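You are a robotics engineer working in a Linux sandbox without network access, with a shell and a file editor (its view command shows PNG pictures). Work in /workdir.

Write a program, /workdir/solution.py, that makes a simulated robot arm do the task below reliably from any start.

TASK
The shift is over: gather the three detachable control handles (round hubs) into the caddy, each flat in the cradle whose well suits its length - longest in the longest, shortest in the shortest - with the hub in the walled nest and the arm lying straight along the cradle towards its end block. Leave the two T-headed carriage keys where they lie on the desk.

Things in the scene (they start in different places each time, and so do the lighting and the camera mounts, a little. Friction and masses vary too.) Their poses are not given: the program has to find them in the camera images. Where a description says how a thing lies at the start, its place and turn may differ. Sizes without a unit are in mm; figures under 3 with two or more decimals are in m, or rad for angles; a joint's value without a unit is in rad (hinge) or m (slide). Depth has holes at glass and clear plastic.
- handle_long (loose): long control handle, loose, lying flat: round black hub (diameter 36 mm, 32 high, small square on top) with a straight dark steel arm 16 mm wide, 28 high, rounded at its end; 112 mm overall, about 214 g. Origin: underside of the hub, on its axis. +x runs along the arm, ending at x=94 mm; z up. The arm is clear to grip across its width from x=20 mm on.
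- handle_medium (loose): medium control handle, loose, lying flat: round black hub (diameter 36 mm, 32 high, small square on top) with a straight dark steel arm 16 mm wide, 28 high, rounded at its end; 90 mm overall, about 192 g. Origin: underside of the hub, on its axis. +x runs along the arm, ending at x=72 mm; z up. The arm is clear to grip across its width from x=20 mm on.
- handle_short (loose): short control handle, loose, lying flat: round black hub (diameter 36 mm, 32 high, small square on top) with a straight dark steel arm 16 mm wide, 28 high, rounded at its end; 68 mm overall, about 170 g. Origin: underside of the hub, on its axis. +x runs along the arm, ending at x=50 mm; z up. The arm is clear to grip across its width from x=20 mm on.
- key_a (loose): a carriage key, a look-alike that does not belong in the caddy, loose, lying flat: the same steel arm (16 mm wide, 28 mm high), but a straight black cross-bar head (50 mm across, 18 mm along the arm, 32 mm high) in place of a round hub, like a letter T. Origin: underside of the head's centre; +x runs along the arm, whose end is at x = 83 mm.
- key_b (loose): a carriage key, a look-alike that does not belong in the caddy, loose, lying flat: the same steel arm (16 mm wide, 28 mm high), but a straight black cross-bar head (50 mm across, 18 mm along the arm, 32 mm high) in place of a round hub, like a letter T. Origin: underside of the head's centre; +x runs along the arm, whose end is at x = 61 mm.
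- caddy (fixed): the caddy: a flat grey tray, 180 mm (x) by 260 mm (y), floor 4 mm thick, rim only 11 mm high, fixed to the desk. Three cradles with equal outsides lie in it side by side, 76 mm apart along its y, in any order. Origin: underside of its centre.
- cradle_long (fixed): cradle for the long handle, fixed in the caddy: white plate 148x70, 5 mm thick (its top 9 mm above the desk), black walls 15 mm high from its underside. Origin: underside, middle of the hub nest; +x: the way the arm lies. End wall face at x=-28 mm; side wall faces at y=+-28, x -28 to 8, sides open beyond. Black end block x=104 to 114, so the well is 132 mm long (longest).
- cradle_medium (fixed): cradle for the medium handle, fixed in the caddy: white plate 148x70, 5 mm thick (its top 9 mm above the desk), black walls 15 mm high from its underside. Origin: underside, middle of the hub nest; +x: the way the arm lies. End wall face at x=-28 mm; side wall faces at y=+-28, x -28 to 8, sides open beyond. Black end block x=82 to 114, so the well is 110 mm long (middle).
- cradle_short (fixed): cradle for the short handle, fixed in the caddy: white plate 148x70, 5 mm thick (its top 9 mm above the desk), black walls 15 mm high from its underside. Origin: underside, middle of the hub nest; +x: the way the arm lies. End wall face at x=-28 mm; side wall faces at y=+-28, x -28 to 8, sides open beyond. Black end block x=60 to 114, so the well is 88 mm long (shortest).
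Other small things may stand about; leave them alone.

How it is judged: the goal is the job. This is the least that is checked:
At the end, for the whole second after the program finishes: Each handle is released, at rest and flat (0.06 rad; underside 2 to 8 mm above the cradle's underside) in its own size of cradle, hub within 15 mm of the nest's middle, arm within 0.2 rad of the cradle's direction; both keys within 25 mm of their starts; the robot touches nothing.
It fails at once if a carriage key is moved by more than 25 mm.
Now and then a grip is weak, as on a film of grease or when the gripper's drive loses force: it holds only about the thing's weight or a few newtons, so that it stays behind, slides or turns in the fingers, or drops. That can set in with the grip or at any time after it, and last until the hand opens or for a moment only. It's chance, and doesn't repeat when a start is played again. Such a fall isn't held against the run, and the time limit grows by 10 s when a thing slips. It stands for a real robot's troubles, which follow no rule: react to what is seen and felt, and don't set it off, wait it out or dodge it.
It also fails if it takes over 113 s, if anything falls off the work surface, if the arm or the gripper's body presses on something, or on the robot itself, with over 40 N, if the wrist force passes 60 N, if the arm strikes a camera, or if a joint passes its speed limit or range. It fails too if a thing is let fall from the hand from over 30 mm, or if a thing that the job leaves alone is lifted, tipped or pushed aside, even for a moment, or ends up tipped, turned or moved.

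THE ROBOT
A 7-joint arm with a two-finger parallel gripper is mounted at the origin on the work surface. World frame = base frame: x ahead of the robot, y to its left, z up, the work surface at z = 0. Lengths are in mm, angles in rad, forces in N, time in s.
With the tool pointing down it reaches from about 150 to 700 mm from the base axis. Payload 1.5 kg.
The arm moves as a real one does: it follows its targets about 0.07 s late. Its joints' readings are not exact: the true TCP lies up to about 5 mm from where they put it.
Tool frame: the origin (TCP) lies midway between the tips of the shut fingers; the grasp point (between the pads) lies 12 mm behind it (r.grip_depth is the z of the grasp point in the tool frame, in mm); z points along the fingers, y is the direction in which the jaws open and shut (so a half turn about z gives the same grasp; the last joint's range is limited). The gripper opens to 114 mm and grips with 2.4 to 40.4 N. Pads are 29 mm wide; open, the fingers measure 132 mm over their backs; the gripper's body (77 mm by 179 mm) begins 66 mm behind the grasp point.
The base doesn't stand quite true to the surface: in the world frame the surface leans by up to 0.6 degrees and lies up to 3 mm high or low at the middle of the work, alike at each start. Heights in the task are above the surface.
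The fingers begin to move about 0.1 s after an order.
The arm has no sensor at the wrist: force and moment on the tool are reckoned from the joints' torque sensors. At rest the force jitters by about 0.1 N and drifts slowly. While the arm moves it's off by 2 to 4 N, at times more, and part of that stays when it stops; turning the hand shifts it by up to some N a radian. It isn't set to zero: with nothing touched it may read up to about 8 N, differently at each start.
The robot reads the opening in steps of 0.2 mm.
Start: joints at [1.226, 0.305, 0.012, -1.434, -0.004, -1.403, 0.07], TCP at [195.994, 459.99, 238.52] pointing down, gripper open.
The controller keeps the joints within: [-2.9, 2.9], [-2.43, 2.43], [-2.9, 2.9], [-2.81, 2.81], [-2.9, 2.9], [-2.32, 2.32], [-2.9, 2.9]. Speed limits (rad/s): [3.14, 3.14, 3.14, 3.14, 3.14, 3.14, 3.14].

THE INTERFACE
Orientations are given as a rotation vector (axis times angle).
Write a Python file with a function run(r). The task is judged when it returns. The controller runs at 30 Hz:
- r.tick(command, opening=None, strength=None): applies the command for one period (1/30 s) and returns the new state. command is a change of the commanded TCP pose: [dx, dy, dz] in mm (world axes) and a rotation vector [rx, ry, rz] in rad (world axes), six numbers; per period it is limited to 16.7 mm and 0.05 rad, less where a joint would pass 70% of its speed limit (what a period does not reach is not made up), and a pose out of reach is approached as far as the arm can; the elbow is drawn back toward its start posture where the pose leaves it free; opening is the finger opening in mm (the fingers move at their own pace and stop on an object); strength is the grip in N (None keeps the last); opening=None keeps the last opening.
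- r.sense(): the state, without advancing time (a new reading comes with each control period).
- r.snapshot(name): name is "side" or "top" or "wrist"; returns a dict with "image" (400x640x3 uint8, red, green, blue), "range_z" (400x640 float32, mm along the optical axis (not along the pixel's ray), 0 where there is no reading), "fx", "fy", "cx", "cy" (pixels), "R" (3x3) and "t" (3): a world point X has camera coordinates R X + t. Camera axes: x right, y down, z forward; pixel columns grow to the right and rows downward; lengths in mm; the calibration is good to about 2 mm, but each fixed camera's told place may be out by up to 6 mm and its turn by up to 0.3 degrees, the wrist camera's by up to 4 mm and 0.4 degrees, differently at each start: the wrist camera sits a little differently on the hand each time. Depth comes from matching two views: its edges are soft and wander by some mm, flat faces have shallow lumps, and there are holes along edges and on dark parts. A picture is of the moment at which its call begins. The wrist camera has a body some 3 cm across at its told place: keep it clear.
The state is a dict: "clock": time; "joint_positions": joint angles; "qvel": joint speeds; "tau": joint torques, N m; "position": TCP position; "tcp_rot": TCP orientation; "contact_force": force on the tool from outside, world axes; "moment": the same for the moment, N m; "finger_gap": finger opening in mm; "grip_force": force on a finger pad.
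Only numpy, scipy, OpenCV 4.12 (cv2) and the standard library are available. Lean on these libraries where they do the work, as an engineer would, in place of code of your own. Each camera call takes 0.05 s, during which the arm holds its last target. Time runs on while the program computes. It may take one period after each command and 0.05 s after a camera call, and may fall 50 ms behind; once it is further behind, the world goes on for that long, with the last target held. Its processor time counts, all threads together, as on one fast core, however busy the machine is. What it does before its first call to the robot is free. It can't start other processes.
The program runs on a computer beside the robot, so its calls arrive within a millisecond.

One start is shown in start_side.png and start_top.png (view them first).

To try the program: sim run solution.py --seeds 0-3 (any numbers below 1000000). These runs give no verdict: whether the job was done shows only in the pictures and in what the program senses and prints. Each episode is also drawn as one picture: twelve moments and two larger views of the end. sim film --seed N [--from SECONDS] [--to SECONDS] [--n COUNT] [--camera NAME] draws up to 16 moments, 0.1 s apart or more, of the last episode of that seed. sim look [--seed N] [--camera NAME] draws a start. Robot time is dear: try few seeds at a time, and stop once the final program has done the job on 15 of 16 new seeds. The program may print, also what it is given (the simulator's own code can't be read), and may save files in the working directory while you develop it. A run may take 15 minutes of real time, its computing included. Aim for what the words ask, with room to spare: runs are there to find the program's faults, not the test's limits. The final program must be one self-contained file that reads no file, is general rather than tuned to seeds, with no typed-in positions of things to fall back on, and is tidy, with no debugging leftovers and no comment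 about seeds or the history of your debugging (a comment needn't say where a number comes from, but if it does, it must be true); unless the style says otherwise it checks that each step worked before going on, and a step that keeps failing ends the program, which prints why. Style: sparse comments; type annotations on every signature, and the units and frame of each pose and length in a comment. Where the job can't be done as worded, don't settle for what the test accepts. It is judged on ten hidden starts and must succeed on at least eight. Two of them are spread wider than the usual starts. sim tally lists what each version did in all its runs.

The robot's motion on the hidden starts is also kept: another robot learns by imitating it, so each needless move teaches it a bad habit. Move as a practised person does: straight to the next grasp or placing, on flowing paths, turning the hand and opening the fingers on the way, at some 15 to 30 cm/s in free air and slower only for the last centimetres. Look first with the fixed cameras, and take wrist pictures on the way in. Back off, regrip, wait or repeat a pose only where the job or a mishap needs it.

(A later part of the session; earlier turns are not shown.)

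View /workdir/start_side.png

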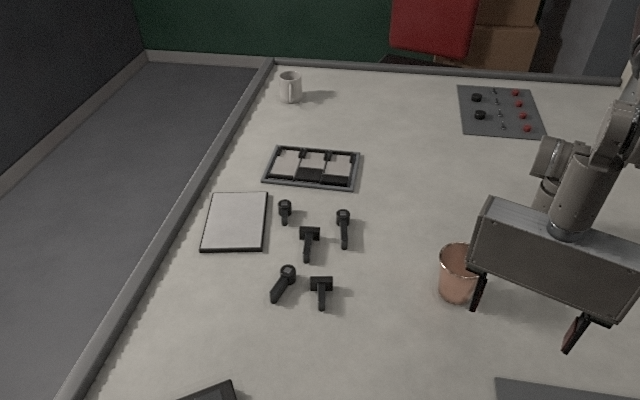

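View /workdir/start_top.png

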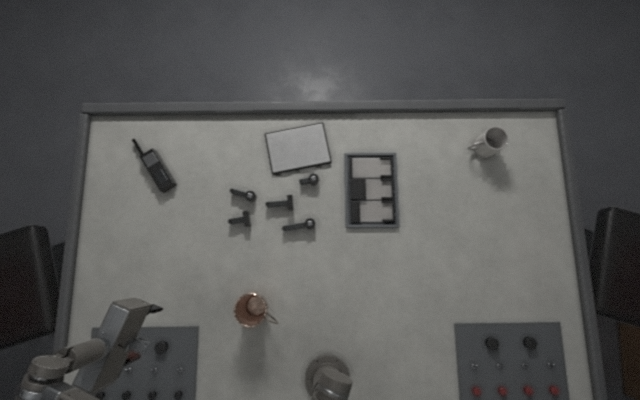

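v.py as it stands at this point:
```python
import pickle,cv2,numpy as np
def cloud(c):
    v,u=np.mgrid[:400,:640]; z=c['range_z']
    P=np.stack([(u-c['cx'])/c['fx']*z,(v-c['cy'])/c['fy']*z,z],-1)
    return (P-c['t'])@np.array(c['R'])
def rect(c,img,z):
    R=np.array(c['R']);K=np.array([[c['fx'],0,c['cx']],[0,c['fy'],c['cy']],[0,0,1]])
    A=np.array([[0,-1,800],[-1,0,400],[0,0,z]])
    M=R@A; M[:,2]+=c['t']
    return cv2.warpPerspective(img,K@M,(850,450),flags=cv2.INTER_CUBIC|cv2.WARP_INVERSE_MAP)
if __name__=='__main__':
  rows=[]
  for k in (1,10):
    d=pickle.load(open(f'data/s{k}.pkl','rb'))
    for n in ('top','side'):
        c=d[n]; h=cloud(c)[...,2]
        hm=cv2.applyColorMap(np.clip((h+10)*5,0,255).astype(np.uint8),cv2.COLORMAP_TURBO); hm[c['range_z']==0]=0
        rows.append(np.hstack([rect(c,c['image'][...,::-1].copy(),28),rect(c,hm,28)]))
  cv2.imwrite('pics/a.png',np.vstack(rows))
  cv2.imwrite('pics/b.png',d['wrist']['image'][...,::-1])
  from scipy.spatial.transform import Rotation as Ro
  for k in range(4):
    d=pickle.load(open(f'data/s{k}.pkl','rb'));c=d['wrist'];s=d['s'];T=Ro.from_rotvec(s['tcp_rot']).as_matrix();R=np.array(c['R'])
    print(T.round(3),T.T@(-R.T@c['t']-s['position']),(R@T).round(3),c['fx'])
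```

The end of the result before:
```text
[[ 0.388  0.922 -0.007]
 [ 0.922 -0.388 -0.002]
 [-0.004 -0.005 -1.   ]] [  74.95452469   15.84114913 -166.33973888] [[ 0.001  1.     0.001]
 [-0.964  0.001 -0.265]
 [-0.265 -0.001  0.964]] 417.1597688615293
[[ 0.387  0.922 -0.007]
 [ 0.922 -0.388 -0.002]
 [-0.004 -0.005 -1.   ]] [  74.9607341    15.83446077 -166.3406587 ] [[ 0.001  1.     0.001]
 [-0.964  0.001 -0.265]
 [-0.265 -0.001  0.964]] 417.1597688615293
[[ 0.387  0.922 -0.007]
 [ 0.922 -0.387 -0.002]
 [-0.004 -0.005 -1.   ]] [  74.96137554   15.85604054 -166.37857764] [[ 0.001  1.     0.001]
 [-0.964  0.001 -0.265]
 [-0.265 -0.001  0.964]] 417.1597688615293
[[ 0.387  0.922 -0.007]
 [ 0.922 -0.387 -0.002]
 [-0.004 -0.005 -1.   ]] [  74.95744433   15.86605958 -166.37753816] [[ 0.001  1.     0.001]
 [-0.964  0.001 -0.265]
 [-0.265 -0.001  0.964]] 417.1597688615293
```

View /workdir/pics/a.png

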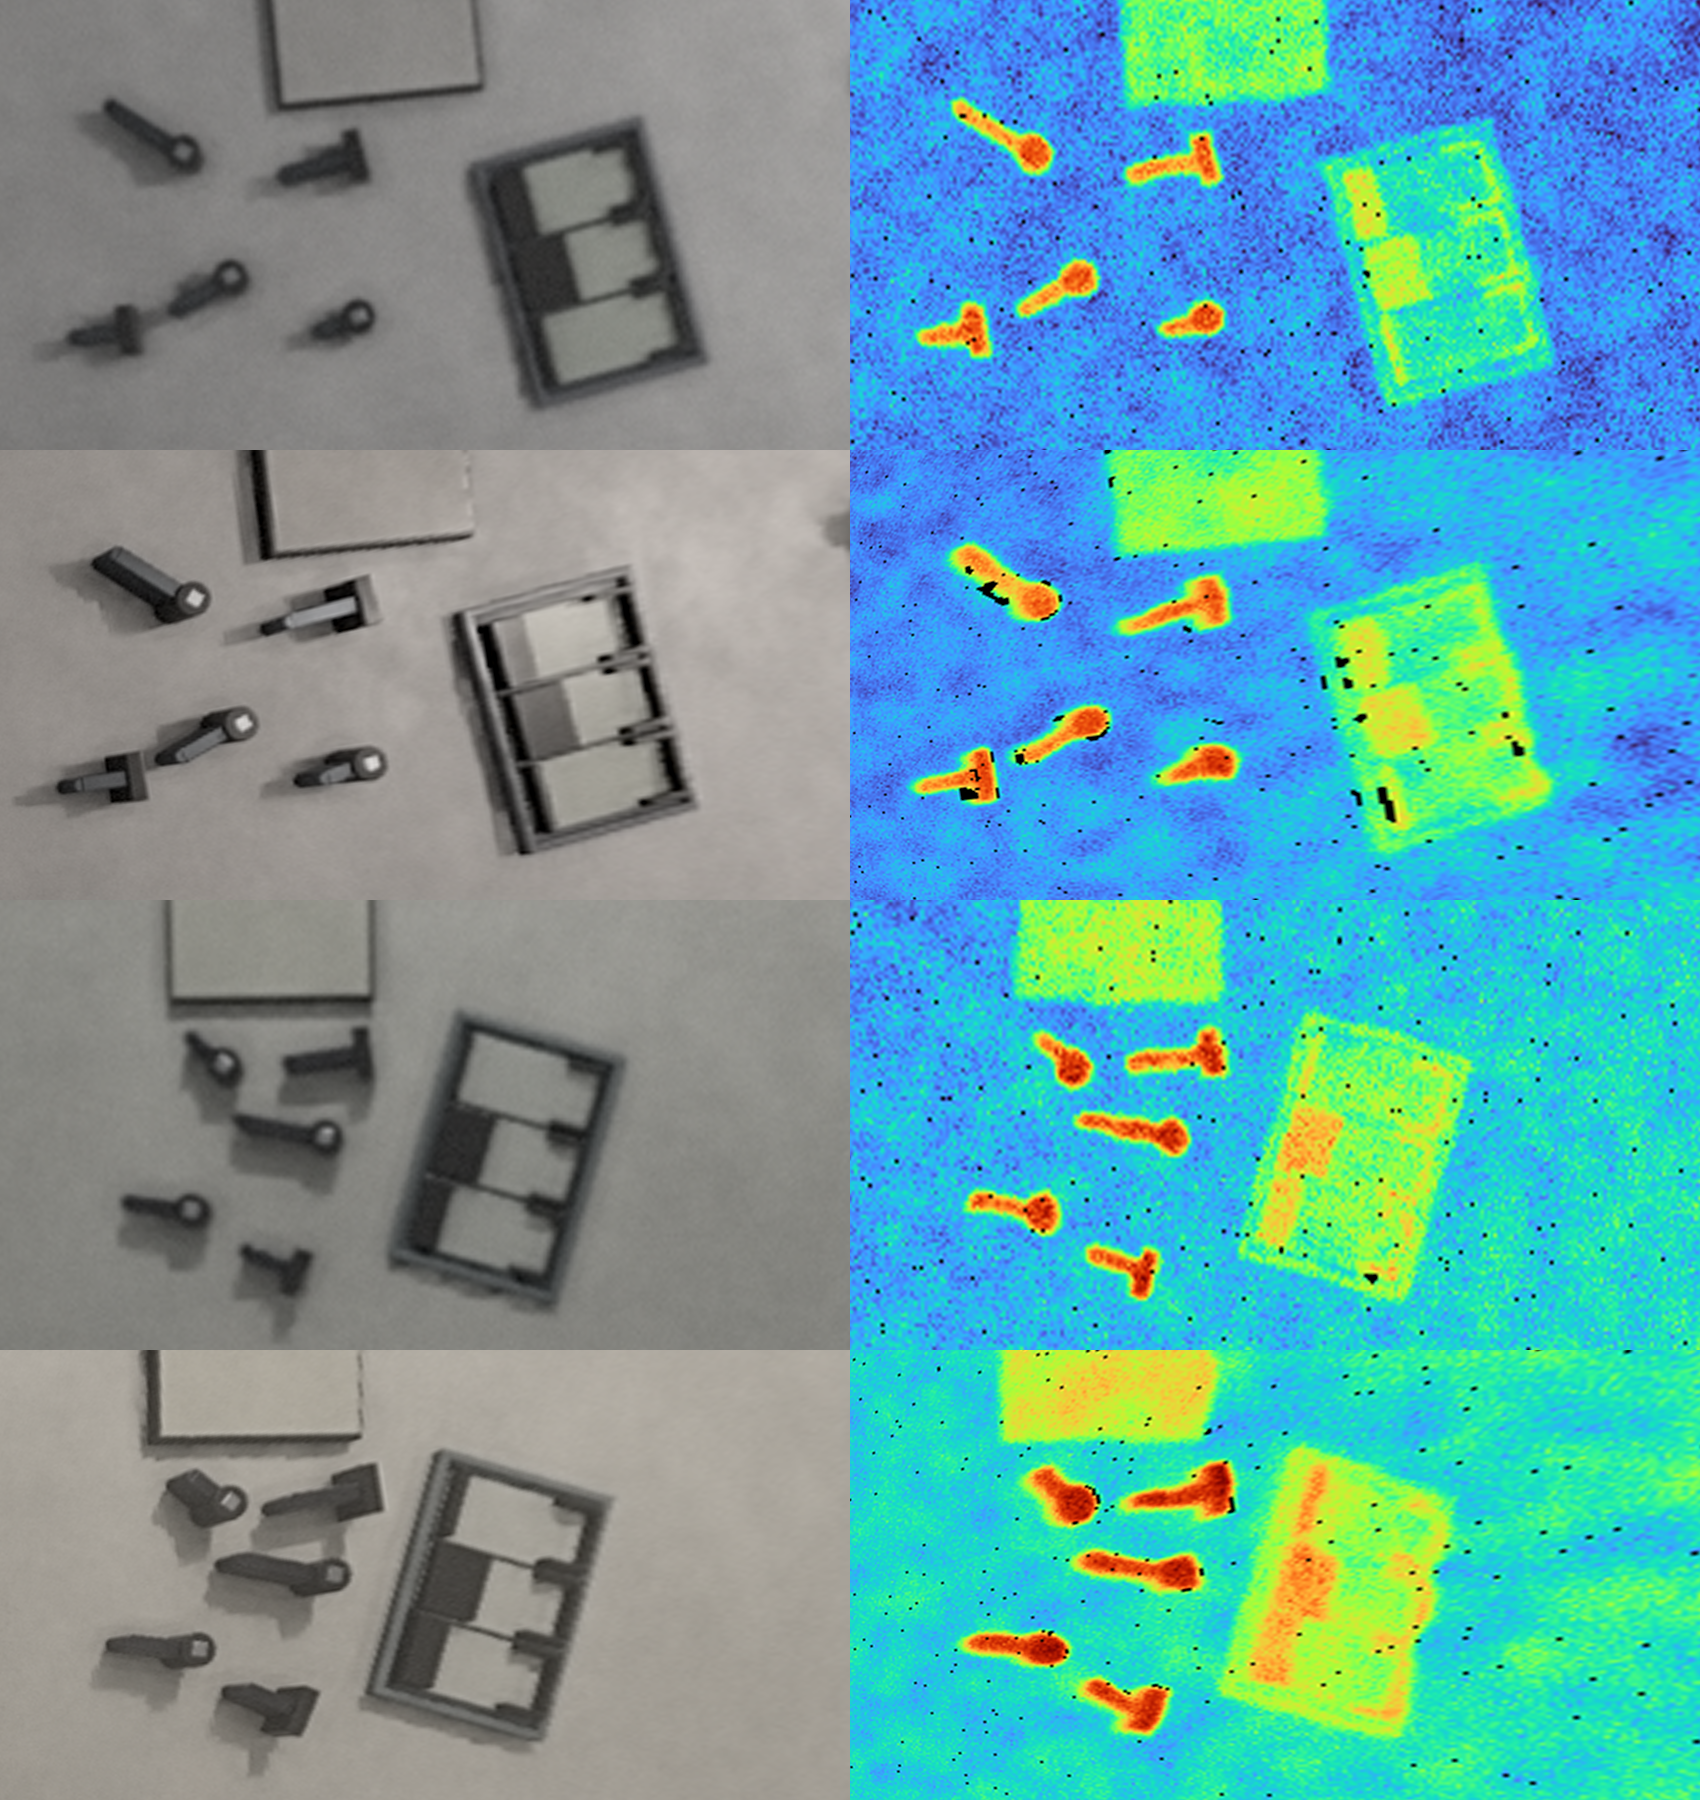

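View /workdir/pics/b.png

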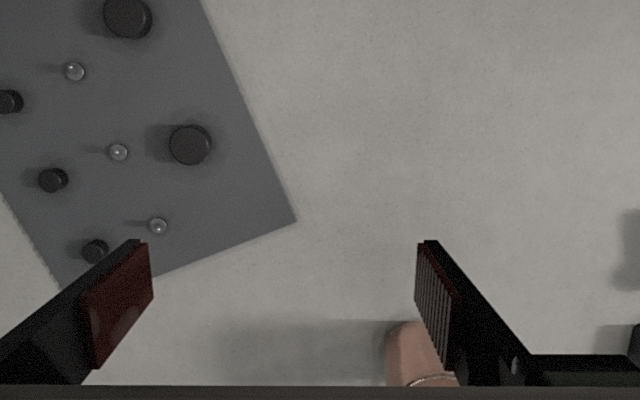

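```bash
cd /workdir; cat > v2.py <<'E'
import pickle,cv2,numpy as np
from v import *
for k in range(12):
    d=pickle.load(open(f'data/s{k}.pkl','rb'))
    out=[]
    for n in('top','side'):
        P=cloud(d[n]);ok=(d[n]['range_z']>0)&(P[...,0]>150)&(P[...,0]<720)&(abs(P[...,1])<450)
        Q=P[ok];m=abs(Q[:,2]-np.median(Q[:,2]))<8
        for i in range(3):
            A=np.c_[Q[:,0]-450,Q[:,1],np.ones(len(Q))];w=np.linalg.lstsq(A[m],Q[m,2],rcond=None)[0];e=Q[:,2]-A@w;m=abs(e)<5
        out+=[(w*[1000,1000,1]).round(1),e[m].std().round(1)]
    cup=Q[(Q[:,0]<330)&(Q[:,1]>120)&(Q[:,1]<310)&(e>50)&(e<170)]
    print(k,out,cup.max(0).round(),cup.min(0).round())
c=d['wrist'];h=c['range_z'];hm=cv2.applyColorMap(np.clip(h*.5,0,255).astype(np.uint8),cv2.COLORMAP_TURBO);hm[h==0]=0;cv2.imwrite('pics/b.png',hm)
E
python3 v2.py
```

View /workdir/pics/b.png

```text
0 [array([-3. , -3.9,  6.9]), np.float64(2.2), array([-4.6, -2.6, -4.5]), np.float64(1.9)] [266. 305. 159.] [196. 123.  46.]
1 [array([-0.5,  1.2, -0.7]), np.float64(2.2), array([-3.5, -3.9,  1. ]), np.float64(2.0)] [266. 309. 166.] [155. 125.  51.]
2 [array([-3.3, -5.8,  1.4]), np.float64(2.3), array([ 0.8, -7.4,  5.8]), np.float64(2.0)] [267. 307. 173.] [194. 145.  54.]
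3 [array([-0.7, -2. ,  6.2]), np.float64(2.2), array([ 3. , -2.2,  0.4]), np.float64(2.0)] [272. 306. 149.] [208. 154.  49.]
4 [array([-2.9, -2.8,  0.7]), np.float64(2.3), array([-2.4, -2.5, -0.2]), np.float64(2.0)] [267. 307. 168.] [208. 151.  50.]
5 [array([-0.3, -4.2,  9.7]), np.float64(2.3), array([-1.8, -5.6,  6.3]), np.float64(2.0)] [265. 287. 164.] [175. 144.  56.]
6 [array([ 2.5, -3.9, -2.2]), np.float64(2.3), array([-1.3, -3.2,  4.3]), np.float64(1.9)] [268. 302. 163.] [150. 123.  54.]
7 [array([-1.3, -3.5,  1.7]), np.float64(2.3), array([-0.2, -1.2,  1.4]), np.float64(2.0)] [269. 297. 149.] [185. 149.  51.]
8 [array([ 0.9, -6.3,  1.8]), np.float64(2.2), array([ 1.8, -5.3,  5.1]), np.float64(2.0)] [264. 300. 162.] [170. 126.  53.]
9 [array([ 0.2, -5.1,  1.8]), np.float64(2.3), array([-4.2, -0.2, -6.5]), np.float64(2.0)] [267. 304. 143.] [150. 125.  44.]
10 [array([-2.8, -5.4,  4.1]), np.float64(2.3), array([-0. , -3.2,  6.5]), np.float64(2.0)] [271. 306. 133.] [193. 128.  56.]
11 [array([-3.6,  1. , -0. ]), np.float64(2.3), array([-1.4, -1.8,  3.6]), np.float64(2.0)] [267. 305. 144.] [157. 153.  53.]
```

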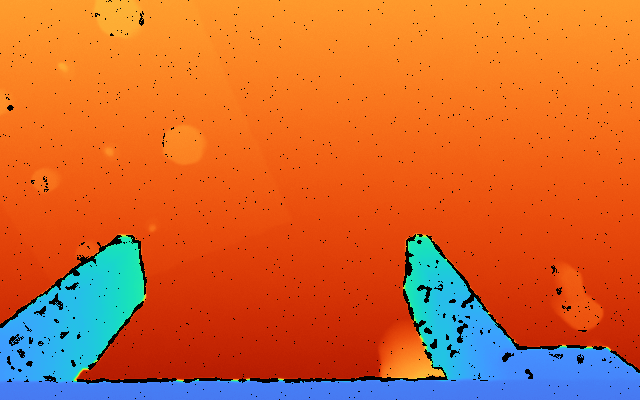

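```bash
cd /workdir; cat > per.py <<'E'
import itertools, cv2, numpy as np
from scipy.optimize import least_squares
from scipy.special import expit
from scipy.spatial.transform import Rotation
cv2.setNumThreads(1)
HANDLES={"long":94.,"medium":72.,"short":50.}
KEYS={"key_a":83.,"key_b":61.}
BLOCKS={"long":104.,"medium":82.,"short":60.}
def rot2(a): return np.array([[np.cos(a),-np.sin(a)],[np.sin(a),np.cos(a)]])
class View:
    def __init__(s,shot):
        s.K=np.array([[shot['fx'],0,shot['cx']],[0,shot['fy'],shot['cy']],[0,0,1]])
        s.R=np.array(shot['R']);s.t=np.array(shot['t']);s.eye=-s.R.T@s.t
        s.depth=shot['range_z'];s.gray=cv2.cvtColor(shot['image'],cv2.COLOR_RGB2GRAY)
        s.rays=s.R.T@np.linalg.inv(s.K)
    def points(s,step):
        z=s.depth[::step,::step];v,u=np.nonzero(z)
        return (np.c_[u*step,v*step,np.ones(len(u))]@s.rays.T)*z[v,u,None]+s.eye
    def fit_desk(s,centre,radius):
        P=s.points(5);P=P[(np.linalg.norm(P[:,:2]-centre,axis=1)<radius)&(abs(P[:,2])<25)]
        A=np.c_[P[:,:2],np.ones(len(P))];w=np.array([0,0,np.percentile(P[:,2],30)])
        for tol in (7,5,4,4):
            m=abs(P[:,2]-A@w)<tol;w=np.linalg.lstsq(A[m],P[m,2],rcond=None)[0]
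        s.desk=w
    def plan(s,pose,lo,hi,cell,level):
        """returns gray, height"""
        G=np.eye(3);G[:2,:2]=rot2(pose[2])*cell;G[:2,2]=pose[:2]+rot2(pose[2])@lo
        W=np.vstack([G[:2],s.desk@G+[0,0,level]])
        M=s.R@W;M[:,2]+=s.t;H=s.K@M
        size=tuple(int(n)+1 for n in (np.subtract(hi,lo)/cell))
        f=cv2.INTER_LINEAR|cv2.WARP_INVERSE_MAP
        gray=cv2.warpPerspective(s.gray,H,size,flags=f).astype(np.float32)
        depth=cv2.warpPerspective(np.where(s.depth>0,s.depth,np.nan).astype(np.float32),H,size,flags=f,borderValue=np.nan)
        v,u=np.mgrid[:size[1],:size[0]]
        eye=s.eye[2]-s.desk@[*s.eye[:2],1]
        h=eye+(level-eye)*depth/(M[2,0]*u+M[2,1]*v+M[2,2])
        xy=np.stack([G[0,0]*u+G[0,1]*v+G[0,2],G[1,0]*u+G[1,1]*v+G[1,2]],-1)
        return gray,h.astype(np.float32),xy
def outline(name,p):
    x,y=p[...,0],abs(p[...,1]);L={**HANDLES,**KEYS}[name]
    arm=np.hypot(x-np.clip(x,0,L-8),y)-8
    head=np.hypot(x,y)-18 if name in HANDLES else np.maximum(abs(x)-9,y-25)
    return np.minimum(arm,head)
def local(pose,xy): return (xy-pose[:2])@rot2(pose[2])
def fit_outline(name,pose,xy,raised,soft):
    def res(q): return expit((q[3]-outline(name,local(q,xy)))/soft)-raised
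    f=least_squares(res,[*pose,1.],x_scale=[1,1,.02,1],method='lm',max_nfev=60,xtol=1e-4,ftol=1e-3)
    return f.x,2*f.cost/raised.sum()
def find_parts(view):
    gray,h,xy=view.plan(np.zeros(3),(150,-550),(780,550),2.5,28)
    hf=np.where(np.isnan(h),cv2.medianBlur(np.nan_to_num(h),5),h)
    n,lab,st,_=cv2.connectedComponentsWithStats((cv2.GaussianBlur(hf,(0,0),1)>21).astype(np.uint8))
    out=[]
    for i in range(1,n):
        m=lab==i
        if not 700<st[i,4]*6.25<4000 or not 24<np.percentile(hf[m],80)<40: continue
        P=xy[m];c=P.mean(0);ax=np.linalg.svd(P-c,full_matrices=False)[2][0]
        near=cv2.dilate(m.astype(np.uint8),np.ones((9,9)))>0
        near&=~(cv2.dilate(((lab>0)&~m).astype(np.uint8),np.ones((3,3)))>0)
        s=(P-c)@ax
        if (s**3).sum()<0: ax,s=-ax,-s
        fits={}
        for name in (*HANDLES,*KEYS):
            p0=[*(c+ax*(s.min()+(18 if name in HANDLES else 9))),np.arctan2(ax[1],ax[0])]
            fits[name]=fit_outline(name,p0,xy[near],np.clip((hf[near]-8)/18,0,1),2.)
        out.append(fits)
    return out
if __name__=='__main__':
    import pickle,time
    for k in range(12):
        v=View(pickle.load(open(f'data/s{k}.pkl','rb'))['top']);t=time.time();v.fit_desk((450,0),400)
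        o=find_parts(v);print(k,round(time.time()-t,3))
        for f in o:
            b=sorted(f,key=lambda n:f[n][1]);print('   ',b[0],f[b[0]][0].round(2),[(n,round(float(f[n][1]),3)) for n in b[:3]])
E
python3 per.py
```

```text
0 0.052
    medium [ 5.0218e+02  1.6030e+01  1.2900e+00 -1.4000e-01] [('medium', 0.039), ('long', 0.085), ('short', 0.122)]
    key_a [6.7654e+02 1.0077e+02 1.4100e+00 4.6000e-01] [('key_a', 0.047), ('key_b', 0.106), ('medium', 0.115)]
    long [ 4.4383e+02  1.7168e+02  1.5600e+00 -3.6000e-01] [('long', 0.038), ('medium', 0.101), ('key_a', 0.175)]
    short [6.1589e+02 2.1642e+02 1.7400e+00 5.1000e-01] [('short', 0.04), ('long', 0.09), ('medium', 0.09)]
    key_b [ 5.1286e+02  2.7409e+02  1.4500e+00 -7.0000e-02] [('key_b', 0.052), ('key_a', 0.098), ('short', 0.22)]
1 0.065
    short [481.96  43.59   1.85  -1.3 ] [('short', 0.05), ('long', 0.096), ('medium', 0.096)]
    key_a [ 6.4213e+02  4.4720e+01  1.7800e+00 -3.0000e-02] [('key_a', 0.042), ('medium', 0.121), ('key_b', 0.131)]
    medium [522.68 170.92   2.09  -0.68] [('medium', 0.033), ('long', 0.077), ('short', 0.102)]
    long [ 6.4676e+02  2.1674e+02  1.0200e+00 -5.0000e-01] [('long', 0.04), ('medium', 0.106), ('key_a', 0.2)]
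    key_b [470.94 273.8    1.74   0.48] [('key_b', 0.061), ('key_a', 0.102), ('short', 0.145)]
    key_a [709.55 558.31   2.64  14.16] [('key_a', 0.03), ('key_b', 0.03), ('long', 0.043)]
2 0.046
    key_b [518.29  93.33   1.67  -0.53] [('key_b', 0.052), ('key_a', 0.094), ('short', 0.171)]
    key_a [6.5581e+02 9.9210e+01 1.7800e+00 9.0000e-02] [('key_a', 0.051), ('medium', 0.141), ('key_b', 0.161)]
    medium [ 4.4694e+02  1.2999e+02  2.1500e+00 -1.9000e-01] [('medium', 0.033), ('long', 0.077), ('short', 0.12)]
    short [ 6.0579e+02  3.3086e+02  1.4400e+00 -5.6000e-01] [('short', 0.033), ('long', 0.084), ('medium', 0.084)]
    medium [496.64 360.55   1.51   0.73] [('medium', 0.061), ('long', 0.063), ('key_a', 0.172)]
3 0.05
    short [ 6.2427e+02  1.3420e+01  9.5000e-01 -3.1000e-01] [('short', 0.041), ('long', 0.08), ('medium', 0.08)]
    key_a [ 4.234e+02  4.878e+01  1.900e+00 -2.000e-01] [('key_a', 0.053), ('key_b', 0.131), ('medium', 0.148)]
    key_b [568.24 126.65   1.27  -0.61] [('key_b', 0.042), ('key_a', 0.086), ('short', 0.139)]
    short [519.69 295.24   1.26  -1.19] [('short', 0.072), ('long', 0.093), ('medium', 0.093)]
    medium [367.56 304.94   1.6   -1.69] [('medium', 0.042), ('long', 0.065), ('short', 0.158)]
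4 0.052
    medium [513.41  -3.14   1.29  -0.74] [('medium', 0.054), ('long', 0.096), ('short', 0.13)]
    short [560.83 135.6    1.47  -1.43] [('short', 0.031), ('long', 0.074), ('medium', 0.074)]
    long [412.08 208.4    1.78  -1.06] [('long', 0.034), ('medium', 0.118), ('key_a', 0.184)]
    key_b [5.3134e+02 2.3634e+02 1.7600e+00 7.0000e-02] [('key_b', 0.055), ('key_a', 0.109), ('short', 0.144)]
    key_a [626.75 251.88   1.97  -0.69] [('key_a', 0.042), ('key_b', 0.138), ('medium', 0.163)]
5 0.076
    medium [434.51  24.25   0.83  -1.5 ] [('medium', 0.046), ('long', 0.096), ('short', 0.157)]
    key_b [ 6.4044e+02  8.2290e+01  1.3100e+00 -1.0000e-02] [('key_b', 0.094), ('key_a', 0.109), ('short', 0.194)]
    key_a [ 4.3218e+02  1.1888e+02  1.1500e+00 -1.4000e-01] [('key_a', 0.055), ('medium', 0.162), ('key_b', 0.176)]
    long [574.52 249.06   1.97   0.76] [('long', 0.055), ('medium', 0.065), ('key_a', 0.138)]
    short [382.3  294.31   1.82  -0.67] [('short', 0.061), ('long', 0.102), ('medium', 0.102)]
    short [6.4662e+02 5.4770e+02 5.3000e-01 1.0750e+01] [('short', 0.037), ('long', 0.037), ('medium', 0.037)]
6 0.051
    key_a [438.58  42.6    1.46  -0.55] [('key_a', 0.06), ('long', 0.175), ('medium', 0.18)]
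    medium [551.81  89.17   1.42  -1.4 ] [('medium', 0.041), ('long', 0.073), ('short', 0.132)]
    short [ 6.1506e+02  1.4723e+02  1.3900e+00 -4.5000e-01] [('short', 0.034), ('long', 0.082), ('medium', 0.082)]
    long [448.7  193.88   1.4   -0.87] [('long', 0.041), ('medium', 0.124), ('key_a', 0.217)]
    key_b [5.1986e+02 2.1001e+02 1.1200e+00 1.3000e-01] [('key_b', 0.052), ('key_a', 0.098), ('short', 0.142)]
7 0.06
    medium [416.61 145.67   1.89  -0.59] [('medium', 0.05), ('long', 0.074), ('short', 0.111)]
    key_a [6.1957e+02 1.6092e+02 1.6200e+00 5.0000e-02] [('key_a', 0.043), ('key_b', 0.119), ('medium', 0.13)]
    long [ 4.7192e+02  3.5561e+02  1.6000e+00 -3.7000e-01] [('long', 0.04), ('medium', 0.113), ('key_a', 0.169)]
    short [576.95 392.72   2.08   1.07] [('short', 0.051), ('long', 0.112), ('medium', 0.112)]
    long [6.5965e+02 5.3499e+02 3.7000e-01 1.1170e+01] [('long', 0.038), ('medium', 0.041), ('short', 0.067)]
8 0.062
    long [618.71 -47.12   1.58  -1.07] [('long', 0.08), ('medium', 0.114), ('key_a', 0.193)]
    key_a [5.6384e+02 1.0288e+02 1.8200e+00 4.0000e-02] [('key_a', 0.035), ('key_b', 0.11), ('medium', 0.142)]
    key_b [458.87 129.06   2.03  -0.9 ] [('key_b', 0.06), ('key_a', 0.106), ('short', 0.171)]
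    medium [6.3007e+02 2.8757e+02 1.6700e+00 5.0000e-01] [('medium', 0.048), ('long', 0.084), ('short', 0.088)]
    short [544.49 381.1    1.13  -1.16] [('short', 0.034), ('long', 0.094), ('medium', 0.094)]
    medium [6.4654e+02 5.3787e+02 3.7000e-01 1.0440e+01] [('medium', 0.04), ('long', 0.042), ('short', 0.053)]
9 0.062
    long [460.86  29.37   1.09  -0.68] [('long', 0.035), ('medium', 0.111), ('key_a', 0.186)]
    key_a [668.04  83.93   1.67  -0.68] [('key_a', 0.091), ('key_b', 0.157), ('medium', 0.161)]
    medium [482.12 161.67   1.74  -1.32] [('medium', 0.024), ('long', 0.066), ('short', 0.144)]
    key_b [ 6.2626e+02  2.6690e+02  1.3000e+00 -1.7000e-01] [('key_b', 0.046), ('key_a', 0.086), ('short', 0.169)]
    short [5.3848e+02 3.0640e+02 2.0200e+00 2.4000e-01] [('short', 0.051), ('long', 0.097), ('medium', 0.097)]
    short [6.7400e+02 5.3769e+02 5.7000e-01 1.3800e+01] [('short', 0.041), ('medium', 0.042), ('long', 0.042)]
10 0.065
    key_a [6.4646e+02 3.9100e+01 1.7000e+00 1.4000e-01] [('key_a', 0.054), ('medium', 0.107), ('long', 0.113)]
    long [ 5.6315e+02  7.9190e+01  1.3800e+00 -1.0000e-01] [('long', 0.042), ('medium', 0.126), ('key_a', 0.183)]
    key_b [ 4.2736e+02  1.0513e+02  1.2200e+00 -4.0000e-01] [('key_b', 0.047), ('key_a', 0.092), ('short', 0.17)]
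    short [ 6.3125e+02  1.7615e+02  8.1000e-01 -4.1000e-01] [('short', 0.032), ('long', 0.085), ('medium', 0.085)]
    medium [ 4.8783e+02  2.0848e+02  1.3900e+00 -2.2000e-01] [('medium', 0.036), ('long', 0.082), ('key_a', 0.155)]
    medium [6.1346e+02 5.3668e+02 2.0000e-01 1.6340e+01] [('medium', 0.057), ('long', 0.072), ('short', 0.073)]
11 0.051
    long [542.2   28.58   1.92  -1.03] [('long', 0.032), ('medium', 0.136), ('key_a', 0.2)]
    key_a [406.86  79.77   1.58  -0.62] [('key_a', 0.057), ('medium', 0.114), ('key_b', 0.146)]
    key_b [591.65 158.78   1.42   0.63] [('key_b', 0.059), ('key_a', 0.082), ('short', 0.147)]
    short [ 3.9471e+02  2.2017e+02  1.6400e+00 -2.9000e-01] [('short', 0.074), ('long', 0.084), ('medium', 0.084)]
    medium [ 5.7600e+02  2.9666e+02  1.6400e+00 -8.0000e-02] [('medium', 0.041), ('long', 0.08), ('short', 0.108)]
```

```bash
cd /workdir; cat > v3.py <<'E'
import pickle
from per import *
rows=[]
for k in (3,5,7,11):
    v=View(pickle.load(open(f'data/s{k}.pkl','rb'))['top']);v.fit_desk((450,0),400)
    g,h,xy=v.plan(np.array([0,0,np.pi/2]),(-350,-720),(480,-320),1,26)
    rows.append(np.hstack([np.clip(g*1.5,0,255),np.clip(np.nan_to_num(h)*6+30,0,255)]))
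cv2.imwrite('pics/a.png',np.vstack(rows).astype(np.uint8))
E
python3 v3.py
```

View /workdir/pics/a.png

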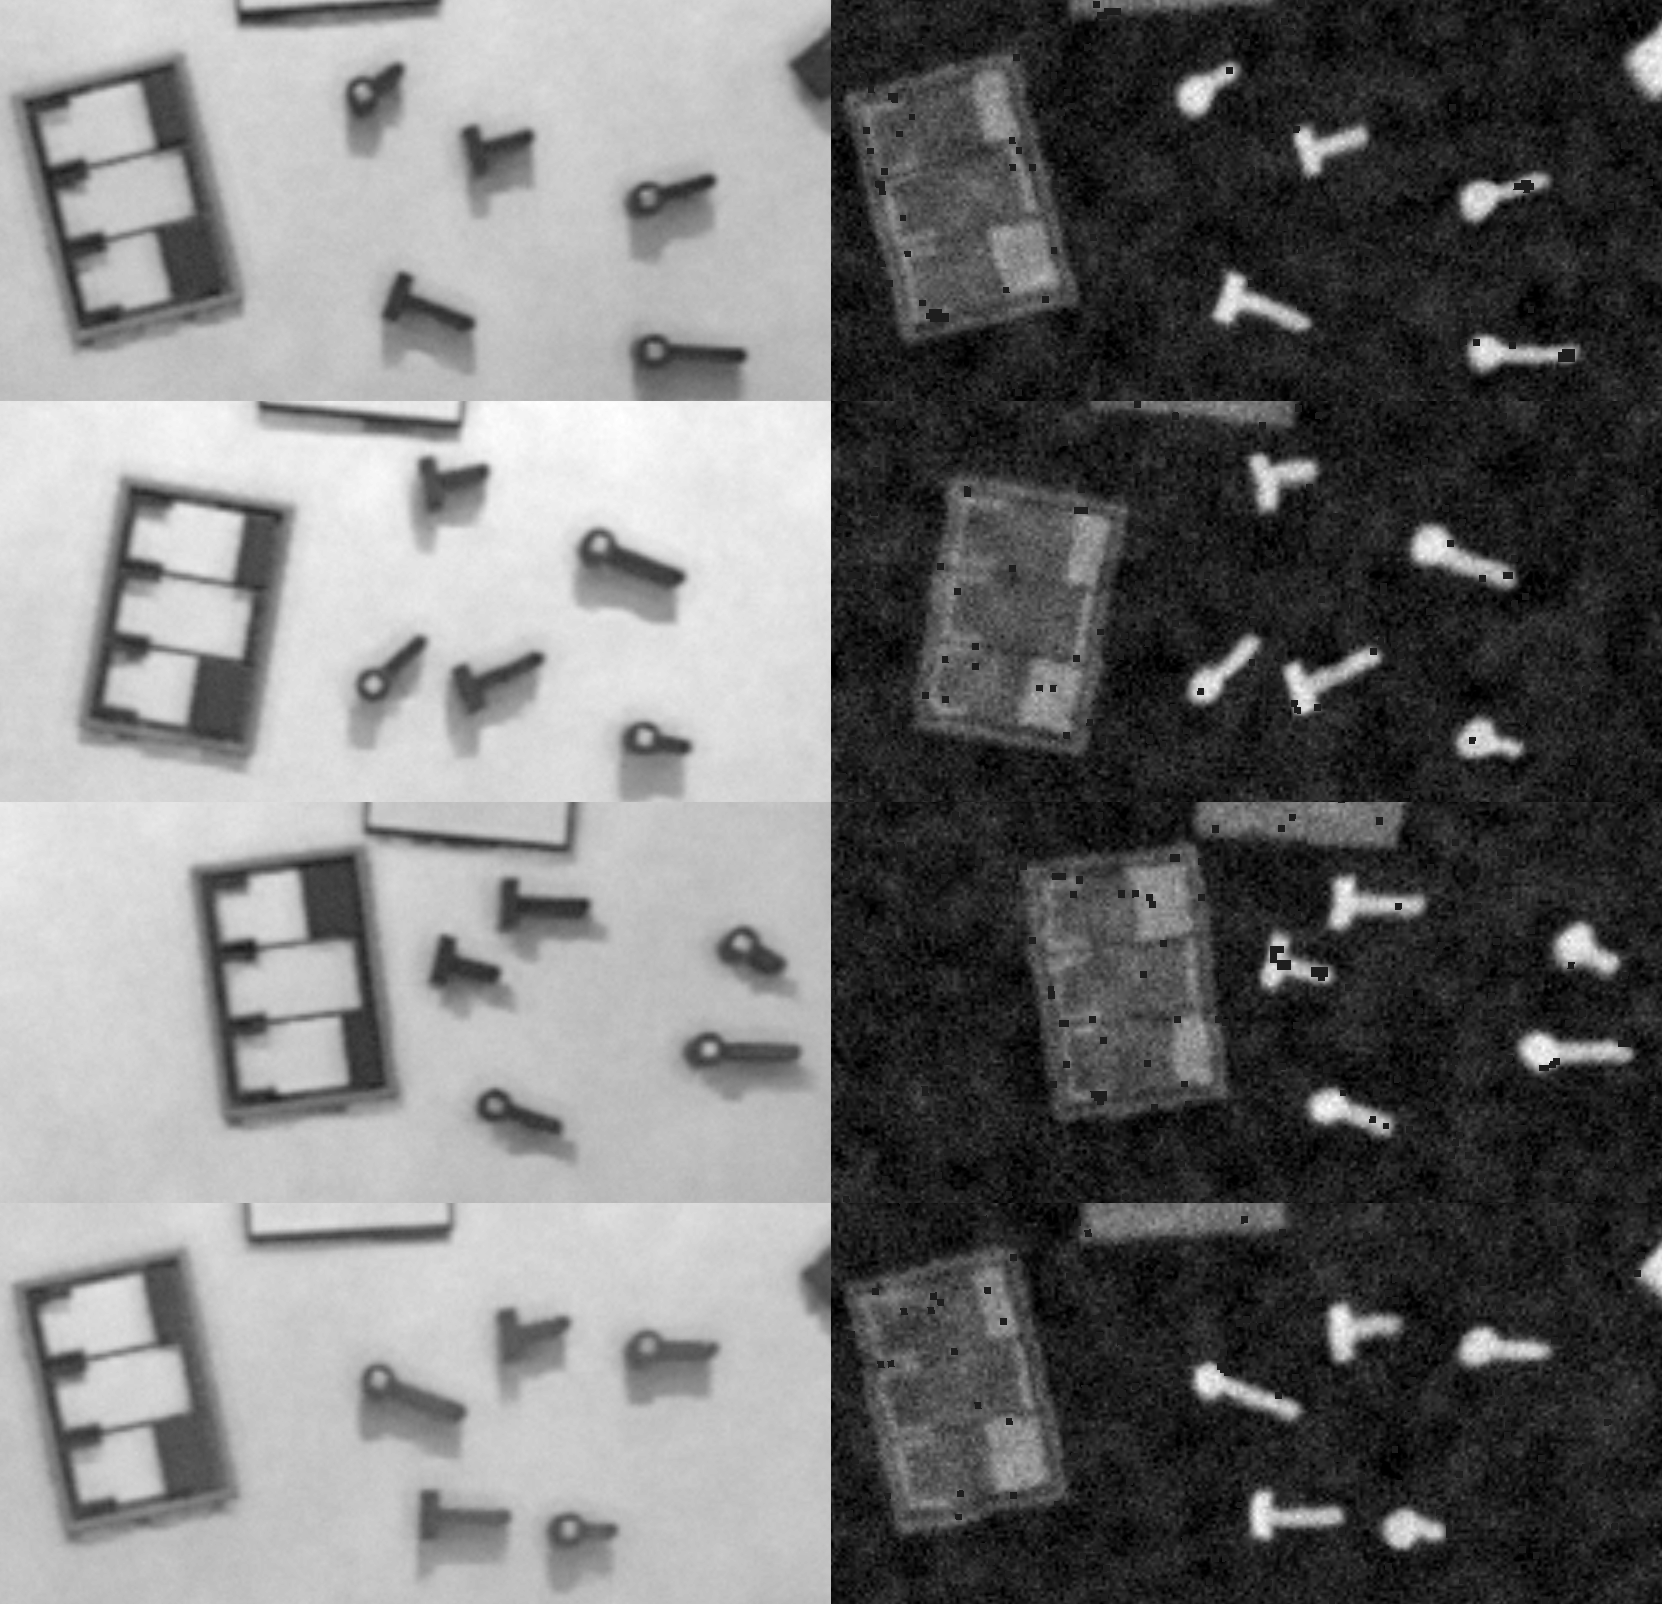

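```bash
cd /workdir; python3 - <<'E'
s=open('per.py').read()
s=s.replace("hf=np.where(np.isnan(h),cv2.medianBlur(np.nan_to_num(h),5),h)","hf=fill(h)")
s=s.replace("np.ones((9,9)))>0","np.ones((17,17)))>0;near&=np.isfinite(h)")
s=s.replace("def find_parts",'''from scipy import ndimage
def fill(h):
    return h[tuple(ndimage.distance_transform_edt(np.isnan(h),return_distances=False,return_indices=True))]
def caddy_model(order,p):
    x,y=p[...,0],p[...,1]
    inside=(abs(x)<90)&(abs(y)<130);floor=(abs(x)<85)&(abs(y)<125)
    shade=np.where(floor,.15,np.where(inside,.35,1.));h=np.where(floor,4.,np.where(inside,11.,0.))
    for i,n in enumerate(order):
        u,v=x+40,abs(y-76*(i-1));plate=(u>-34)&(u<114)&(v<35)
        wall=plate&((u<-28)|(u>BLOCKS[n])|((u<8)&(v>28)))
        shade[plate]=1;shade[wall]=0;h[plate]=9;h[wall]=19
    return shade.astype(np.float32),h.astype(np.float32)
def grid(half,cell): return np.stack(np.meshgrid(np.arange(-half[0],half[0]+.01,cell),np.arange(-half[1],half[1]+.01,cell)),-1)
def find_caddy(view):
    gray,h,xy=view.plan(np.zeros(3),(100,-650),(850,650),2.5,12)
    gray=cv2.GaussianBlur(gray,(0,0),1.5)[::2,::2];xy=xy[::2,::2];best=(0,)
    g=grid((150,150),5)
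    for a in np.arange(0,2*np.pi,.1):
        p=g@rot2(a);t=cv2.GaussianBlur(caddy_model(['medium']*3,p)[0],(0,0),.8)
        _,sc,_,(u,v)=cv2.minMaxLoc(cv2.matchTemplate(gray,t,cv2.TM_CCOEFF_NORMED))
        if sc>best[0]: best=(sc,np.array([*xy[v+30,u+30],a]))
    pose=best[1];out=[]
    gray,h,xy=view.plan(pose,(-96,-136),(96,136),2,12)
    for order in itertools.permutations(HANDLES):
        t=cv2.GaussianBlur(caddy_model(order,grid((96,136),.5))[0],(0,0),4)[::4,::4].copy()
        cc,W=cv2.findTransformECC(t,gray,np.eye(2,3,dtype=np.float32),cv2.MOTION_EUCLIDEAN,(3,30,1e-4),None,3)
        c=(W@[48,68,1]-[48,68])*2
        out.append((cc,order,np.array([*(pose[:2]+rot2(pose[2])@c),pose[2]+np.arctan2(W[1,0],W[0,0])])))
    out.sort(key=lambda o:-o[0])
    return out,best[0]
def find_parts''')
s=s.replace("        for f in o:","        t=time.time();c,sc=find_caddy(v);print('   caddy',round(time.time()-t,2),sc,c[0],c[1][0])\n        for f in o:").replace("import pickle,time","import pickle,time;np.set_printoptions(suppress=True,precision=3)")
open('per.py','w').write(s)
E
python3 per.py
```

```text
0 0.057
   caddy 0.1 0.8381314873695374 (0.8999236814864311, ('short', 'long', 'medium'), array([ 533.025, -300.424,    1.282])) 0.7781932731904143
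    medium [502.2   16.     1.29  -0.12] [('medium', 0.038), ('short', 0.125), ('long', 0.151)]
    key_a [676.32 100.8    1.41   0.51] [('key_a', 0.046), ('key_b', 0.104), ('medium', 0.115)]
    long [443.81 171.68   1.56  -0.36] [('long', 0.039), ('medium', 0.101), ('key_a', 0.178)]
    short [616.03 216.35   1.74   0.61] [('short', 0.039), ('medium', 0.172), ('long', 0.172)]
    key_b [513.14 274.51   1.46   0.11] [('key_b', 0.036), ('key_a', 0.151), ('short', 0.183)]
1 0.077
   caddy 0.1 0.870437502861023 (0.9116288249661916, ('medium', 'short', 'long'), array([ 539.768, -190.349,    1.839])) 0.8063504653092016
    short [482.34  43.59   1.86  -1.17] [('short', 0.041), ('medium', 0.159), ('long', 0.159)]
    key_a [642.21  44.75   1.78  -0.  ] [('key_a', 0.041), ('medium', 0.118), ('key_b', 0.13)]
    medium [522.68 170.91   2.09  -0.68] [('medium', 0.033), ('short', 0.102), ('long', 0.141)]
    long [646.89 216.67   1.03  -0.31] [('long', 0.027), ('medium', 0.099), ('key_a', 0.201)]
    key_b [470.88 274.     1.74   0.55] [('key_b', 0.056), ('short', 0.129), ('key_a', 0.168)]
    key_a [712.06 558.24   2.53  15.01] [('key_a', 0.011), ('key_b', 0.011), ('short', 0.039)]
2 0.051
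   caddy 0.1 0.8286390900611877 (0.9241989562793287, ('long', 'medium', 'short'), array([ 436.801, -321.295,    1.621])) 0.7769682470845988
    key_b [518.46  93.33   1.68  -0.39] [('key_b', 0.044), ('key_a', 0.157), ('short', 0.171)]
    key_a [655.82  99.26   1.78   0.14] [('key_a', 0.049), ('medium', 0.138), ('key_b', 0.16)]
    medium [446.9  130.     2.15  -0.16] [('medium', 0.032), ('short', 0.12), ('long', 0.145)]
    short [605.79 330.86   1.44  -0.56] [('short', 0.033), ('medium', 0.153), ('long', 0.153)]
    long [496.49 359.16   1.52   0.35] [('long', 0.027), ('medium', 0.076), ('key_a', 0.178)]
3 0.059
   caddy 0.09 0.8550869822502136 (0.9157993948543621, ('medium', 'long', 'short'), array([ 524.987, -225.812,    1.324])) 0.7852368750248508
    short [624.32  13.51   0.94  -0.25] [('short', 0.032), ('medium', 0.162), ('long', 0.195)]
    key_a [423.39  48.79   1.9   -0.2 ] [('key_a', 0.053), ('key_b', 0.13), ('medium', 0.146)]
    key_b [568.73 126.49   1.29  -0.54] [('key_b', 0.039), ('short', 0.139), ('key_a', 0.147)]
    medium [520.01 295.95   1.26  -1.11] [('medium', 0.048), ('short', 0.127), ('long', 0.15)]
    long [367.74 303.53   1.6   -1.8 ] [('long', 0.029), ('medium', 0.045), ('short', 0.16)]
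4 0.055
   caddy 0.09 0.8493416905403137 (0.902577129064616, ('medium', 'short', 'long'), array([ 527.947, -307.298,    1.316])) 0.7803569680841244
    medium [513.69  -2.92   1.29  -0.68] [('medium', 0.049), ('short', 0.122), ('long', 0.151)]
    short [560.83 135.61   1.47  -1.43] [('short', 0.031), ('medium', 0.135), ('long', 0.136)]
    long [412.22 208.55   1.78  -1.01] [('long', 0.032), ('medium', 0.114), ('key_a', 0.183)]
    key_b [531.42 236.29   1.76   0.04] [('key_b', 0.054), ('short', 0.143), ('key_a', 0.172)]
    key_a [626.83 252.11   1.97  -0.54] [('key_a', 0.036), ('key_b', 0.127), ('medium', 0.146)]
5 0.091
   caddy 0.09 0.85114985704422 (0.9256150836127888, ('medium', 'long', 'short'), array([ 506.804, -166.209,    1.742])) 0.8000516897197951
    medium [434.51  24.25   0.83  -1.5 ] [('medium', 0.047), ('long', 0.157), ('short', 0.162)]
    key_b [640.43  82.08   1.31  -0.08] [('key_b', 0.096), ('key_a', 0.18), ('short', 0.195)]
    key_a [432.02 119.17   1.14   0.02] [('key_a', 0.046), ('medium', 0.158), ('long', 0.161)]
    long [574.95 247.87   1.97   0.56] [('long', 0.048), ('medium', 0.058), ('key_a', 0.14)]
    short [382.29 294.3    1.82  -0.68] [('short', 0.063), ('medium', 0.178), ('long', 0.178)]
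    key_b [636.79 561.92   0.75  18.24] [('key_b', 0.017), ('key_a', 0.017), ('short', 0.038)]
6 0.053
   caddy 0.1 0.8426527380943298 (0.918593982921018, ('long', 'medium', 'short'), array([ 516.334, -238.17 ,    1.409])) 0.7785599884868963
    key_a [439.04  42.35   1.47  -0.27] [('key_a', 0.043), ('medium', 0.159), ('long', 0.174)]
    medium [551.79  88.83   1.42  -1.33] [('medium', 0.038), ('long', 0.127), ('short', 0.131)]
    short [615.09 147.13   1.38  -0.35] [('short', 0.031), ('medium', 0.144), ('long', 0.149)]
    long [448.68 193.95   1.39  -0.86] [('long', 0.039), ('medium', 0.121), ('short', 0.218)]
    key_b [519.84 209.98   1.12   0.14] [('key_b', 0.051), ('short', 0.14), ('key_a', 0.166)]
7 0.078
   caddy 0.09 0.8358657956123352 (0.93703568607792, ('short', 'long', 'medium'), array([542.351, -56.548,   1.437])) 0.8110781866008274
    key_b [560.06  93.32   1.84  -0.54] [('key_b', 0.055), ('key_a', 0.195), ('short', 0.227)]
    medium [416.65 145.71   1.89  -0.56] [('medium', 0.047), ('short', 0.104), ('long', 0.13)]
    key_a [619.57 160.91   1.62   0.06] [('key_a', 0.043), ('key_b', 0.12), ('medium', 0.131)]
    long [471.11 356.3    1.58  -0.04] [('long', 0.027), ('medium', 0.088), ('key_a', 0.167)]
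    short [576.91 392.73   2.08   1.09] [('short', 0.051), ('key_b', 0.169), ('medium', 0.172)]
    long [660.06 536.37   0.37  12.21] [('long', 0.032), ('medium', 0.035), ('short', 0.056)]
8 0.068
   caddy 0.1 0.8585576415061951 (0.9198170167620727, ('medium', 'long', 'short'), array([ 497.426, -233.199,    1.496])) 0.7910682880107474
    long [618.98 -47.23   1.58  -0.77] [('long', 0.066), ('medium', 0.104), ('key_a', 0.178)]
    key_a [563.86 102.89   1.82   0.1 ] [('key_a', 0.033), ('key_b', 0.108), ('medium', 0.14)]
    key_b [458.82 129.04   2.03  -0.87] [('key_b', 0.058), ('short', 0.17), ('key_a', 0.176)]
    medium [629.92 287.72   1.66   0.63] [('medium', 0.044), ('short', 0.088), ('long', 0.139)]
    short [544.49 381.1    1.13  -1.16] [('short', 0.034), ('medium', 0.153), ('long', 0.163)]
    medium [646.6  538.42   0.36  10.85] [('medium', 0.034), ('long', 0.037), ('short', 0.047)]
9 0.072
   caddy 0.09 0.8759864568710327 (0.9072258679464015, ('short', 'medium', 'long'), array([ 456.567, -297.762,    1.73 ])) 0.7882574278661114
    long [460.85  29.36   1.09  -0.69] [('long', 0.036), ('medium', 0.112), ('key_a', 0.19)]
    key_a [668.41  83.89   1.68  -0.45] [('key_a', 0.076), ('key_b', 0.147), ('medium', 0.15)]
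    medium [482.12 161.67   1.74  -1.32] [('medium', 0.024), ('long', 0.12), ('short', 0.144)]
    key_b [626.28 266.88   1.3   -0.14] [('key_b', 0.045), ('key_a', 0.151), ('short', 0.167)]
    short [539.14 306.26   2.04   0.45] [('short', 0.043), ('medium', 0.176), ('long', 0.177)]
    short [674.   537.7    0.57  13.82] [('short', 0.043), ('long', 0.043), ('medium', 0.043)]
10 0.081
   caddy 0.1 0.8150362372398376 (0.9188238515059288, ('long', 'short', 'medium'), array([ 545.006, -106.854,    1.29 ])) 0.7910177343467651
    key_a [646.34  38.85   1.7    0.25] [('key_a', 0.051), ('medium', 0.098), ('long', 0.121)]
    long [563.15  79.19   1.38  -0.11] [('long', 0.043), ('medium', 0.126), ('key_a', 0.19)]
    key_b [427.36 105.     1.22  -0.36] [('key_b', 0.045), ('key_a', 0.157), ('short', 0.165)]
    short [631.25 176.14   0.81  -0.41] [('short', 0.032), ('medium', 0.166), ('long', 0.18)]
    medium [487.3  208.6    1.37   0.06] [('medium', 0.026), ('long', 0.129), ('key_a', 0.144)]
    medium [613.44 536.65   0.2   16.32] [('medium', 0.043), ('long', 0.058), ('short', 0.06)]
11 0.056
   caddy 0.09 0.8459451198577881 (0.9155843388048549, ('medium', 'long', 'short'), array([ 535.281, -228.633,    1.363])) 0.7865169965563775
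    long [542.54  29.23   1.92  -0.79] [('long', 0.021), ('medium', 0.119), ('key_a', 0.187)]
    key_a [406.9   79.8    1.58  -0.62] [('key_a', 0.057), ('medium', 0.114), ('key_b', 0.146)]
    key_b [591.64 158.72   1.42   0.6 ] [('key_b', 0.06), ('short', 0.147), ('key_a', 0.152)]
    short [394.71 220.86   1.64  -0.03] [('short', 0.048), ('long', 0.112), ('medium', 0.112)]
    medium [575.99 296.66   1.64  -0.08] [('medium', 0.041), ('short', 0.108), ('long', 0.139)]
```

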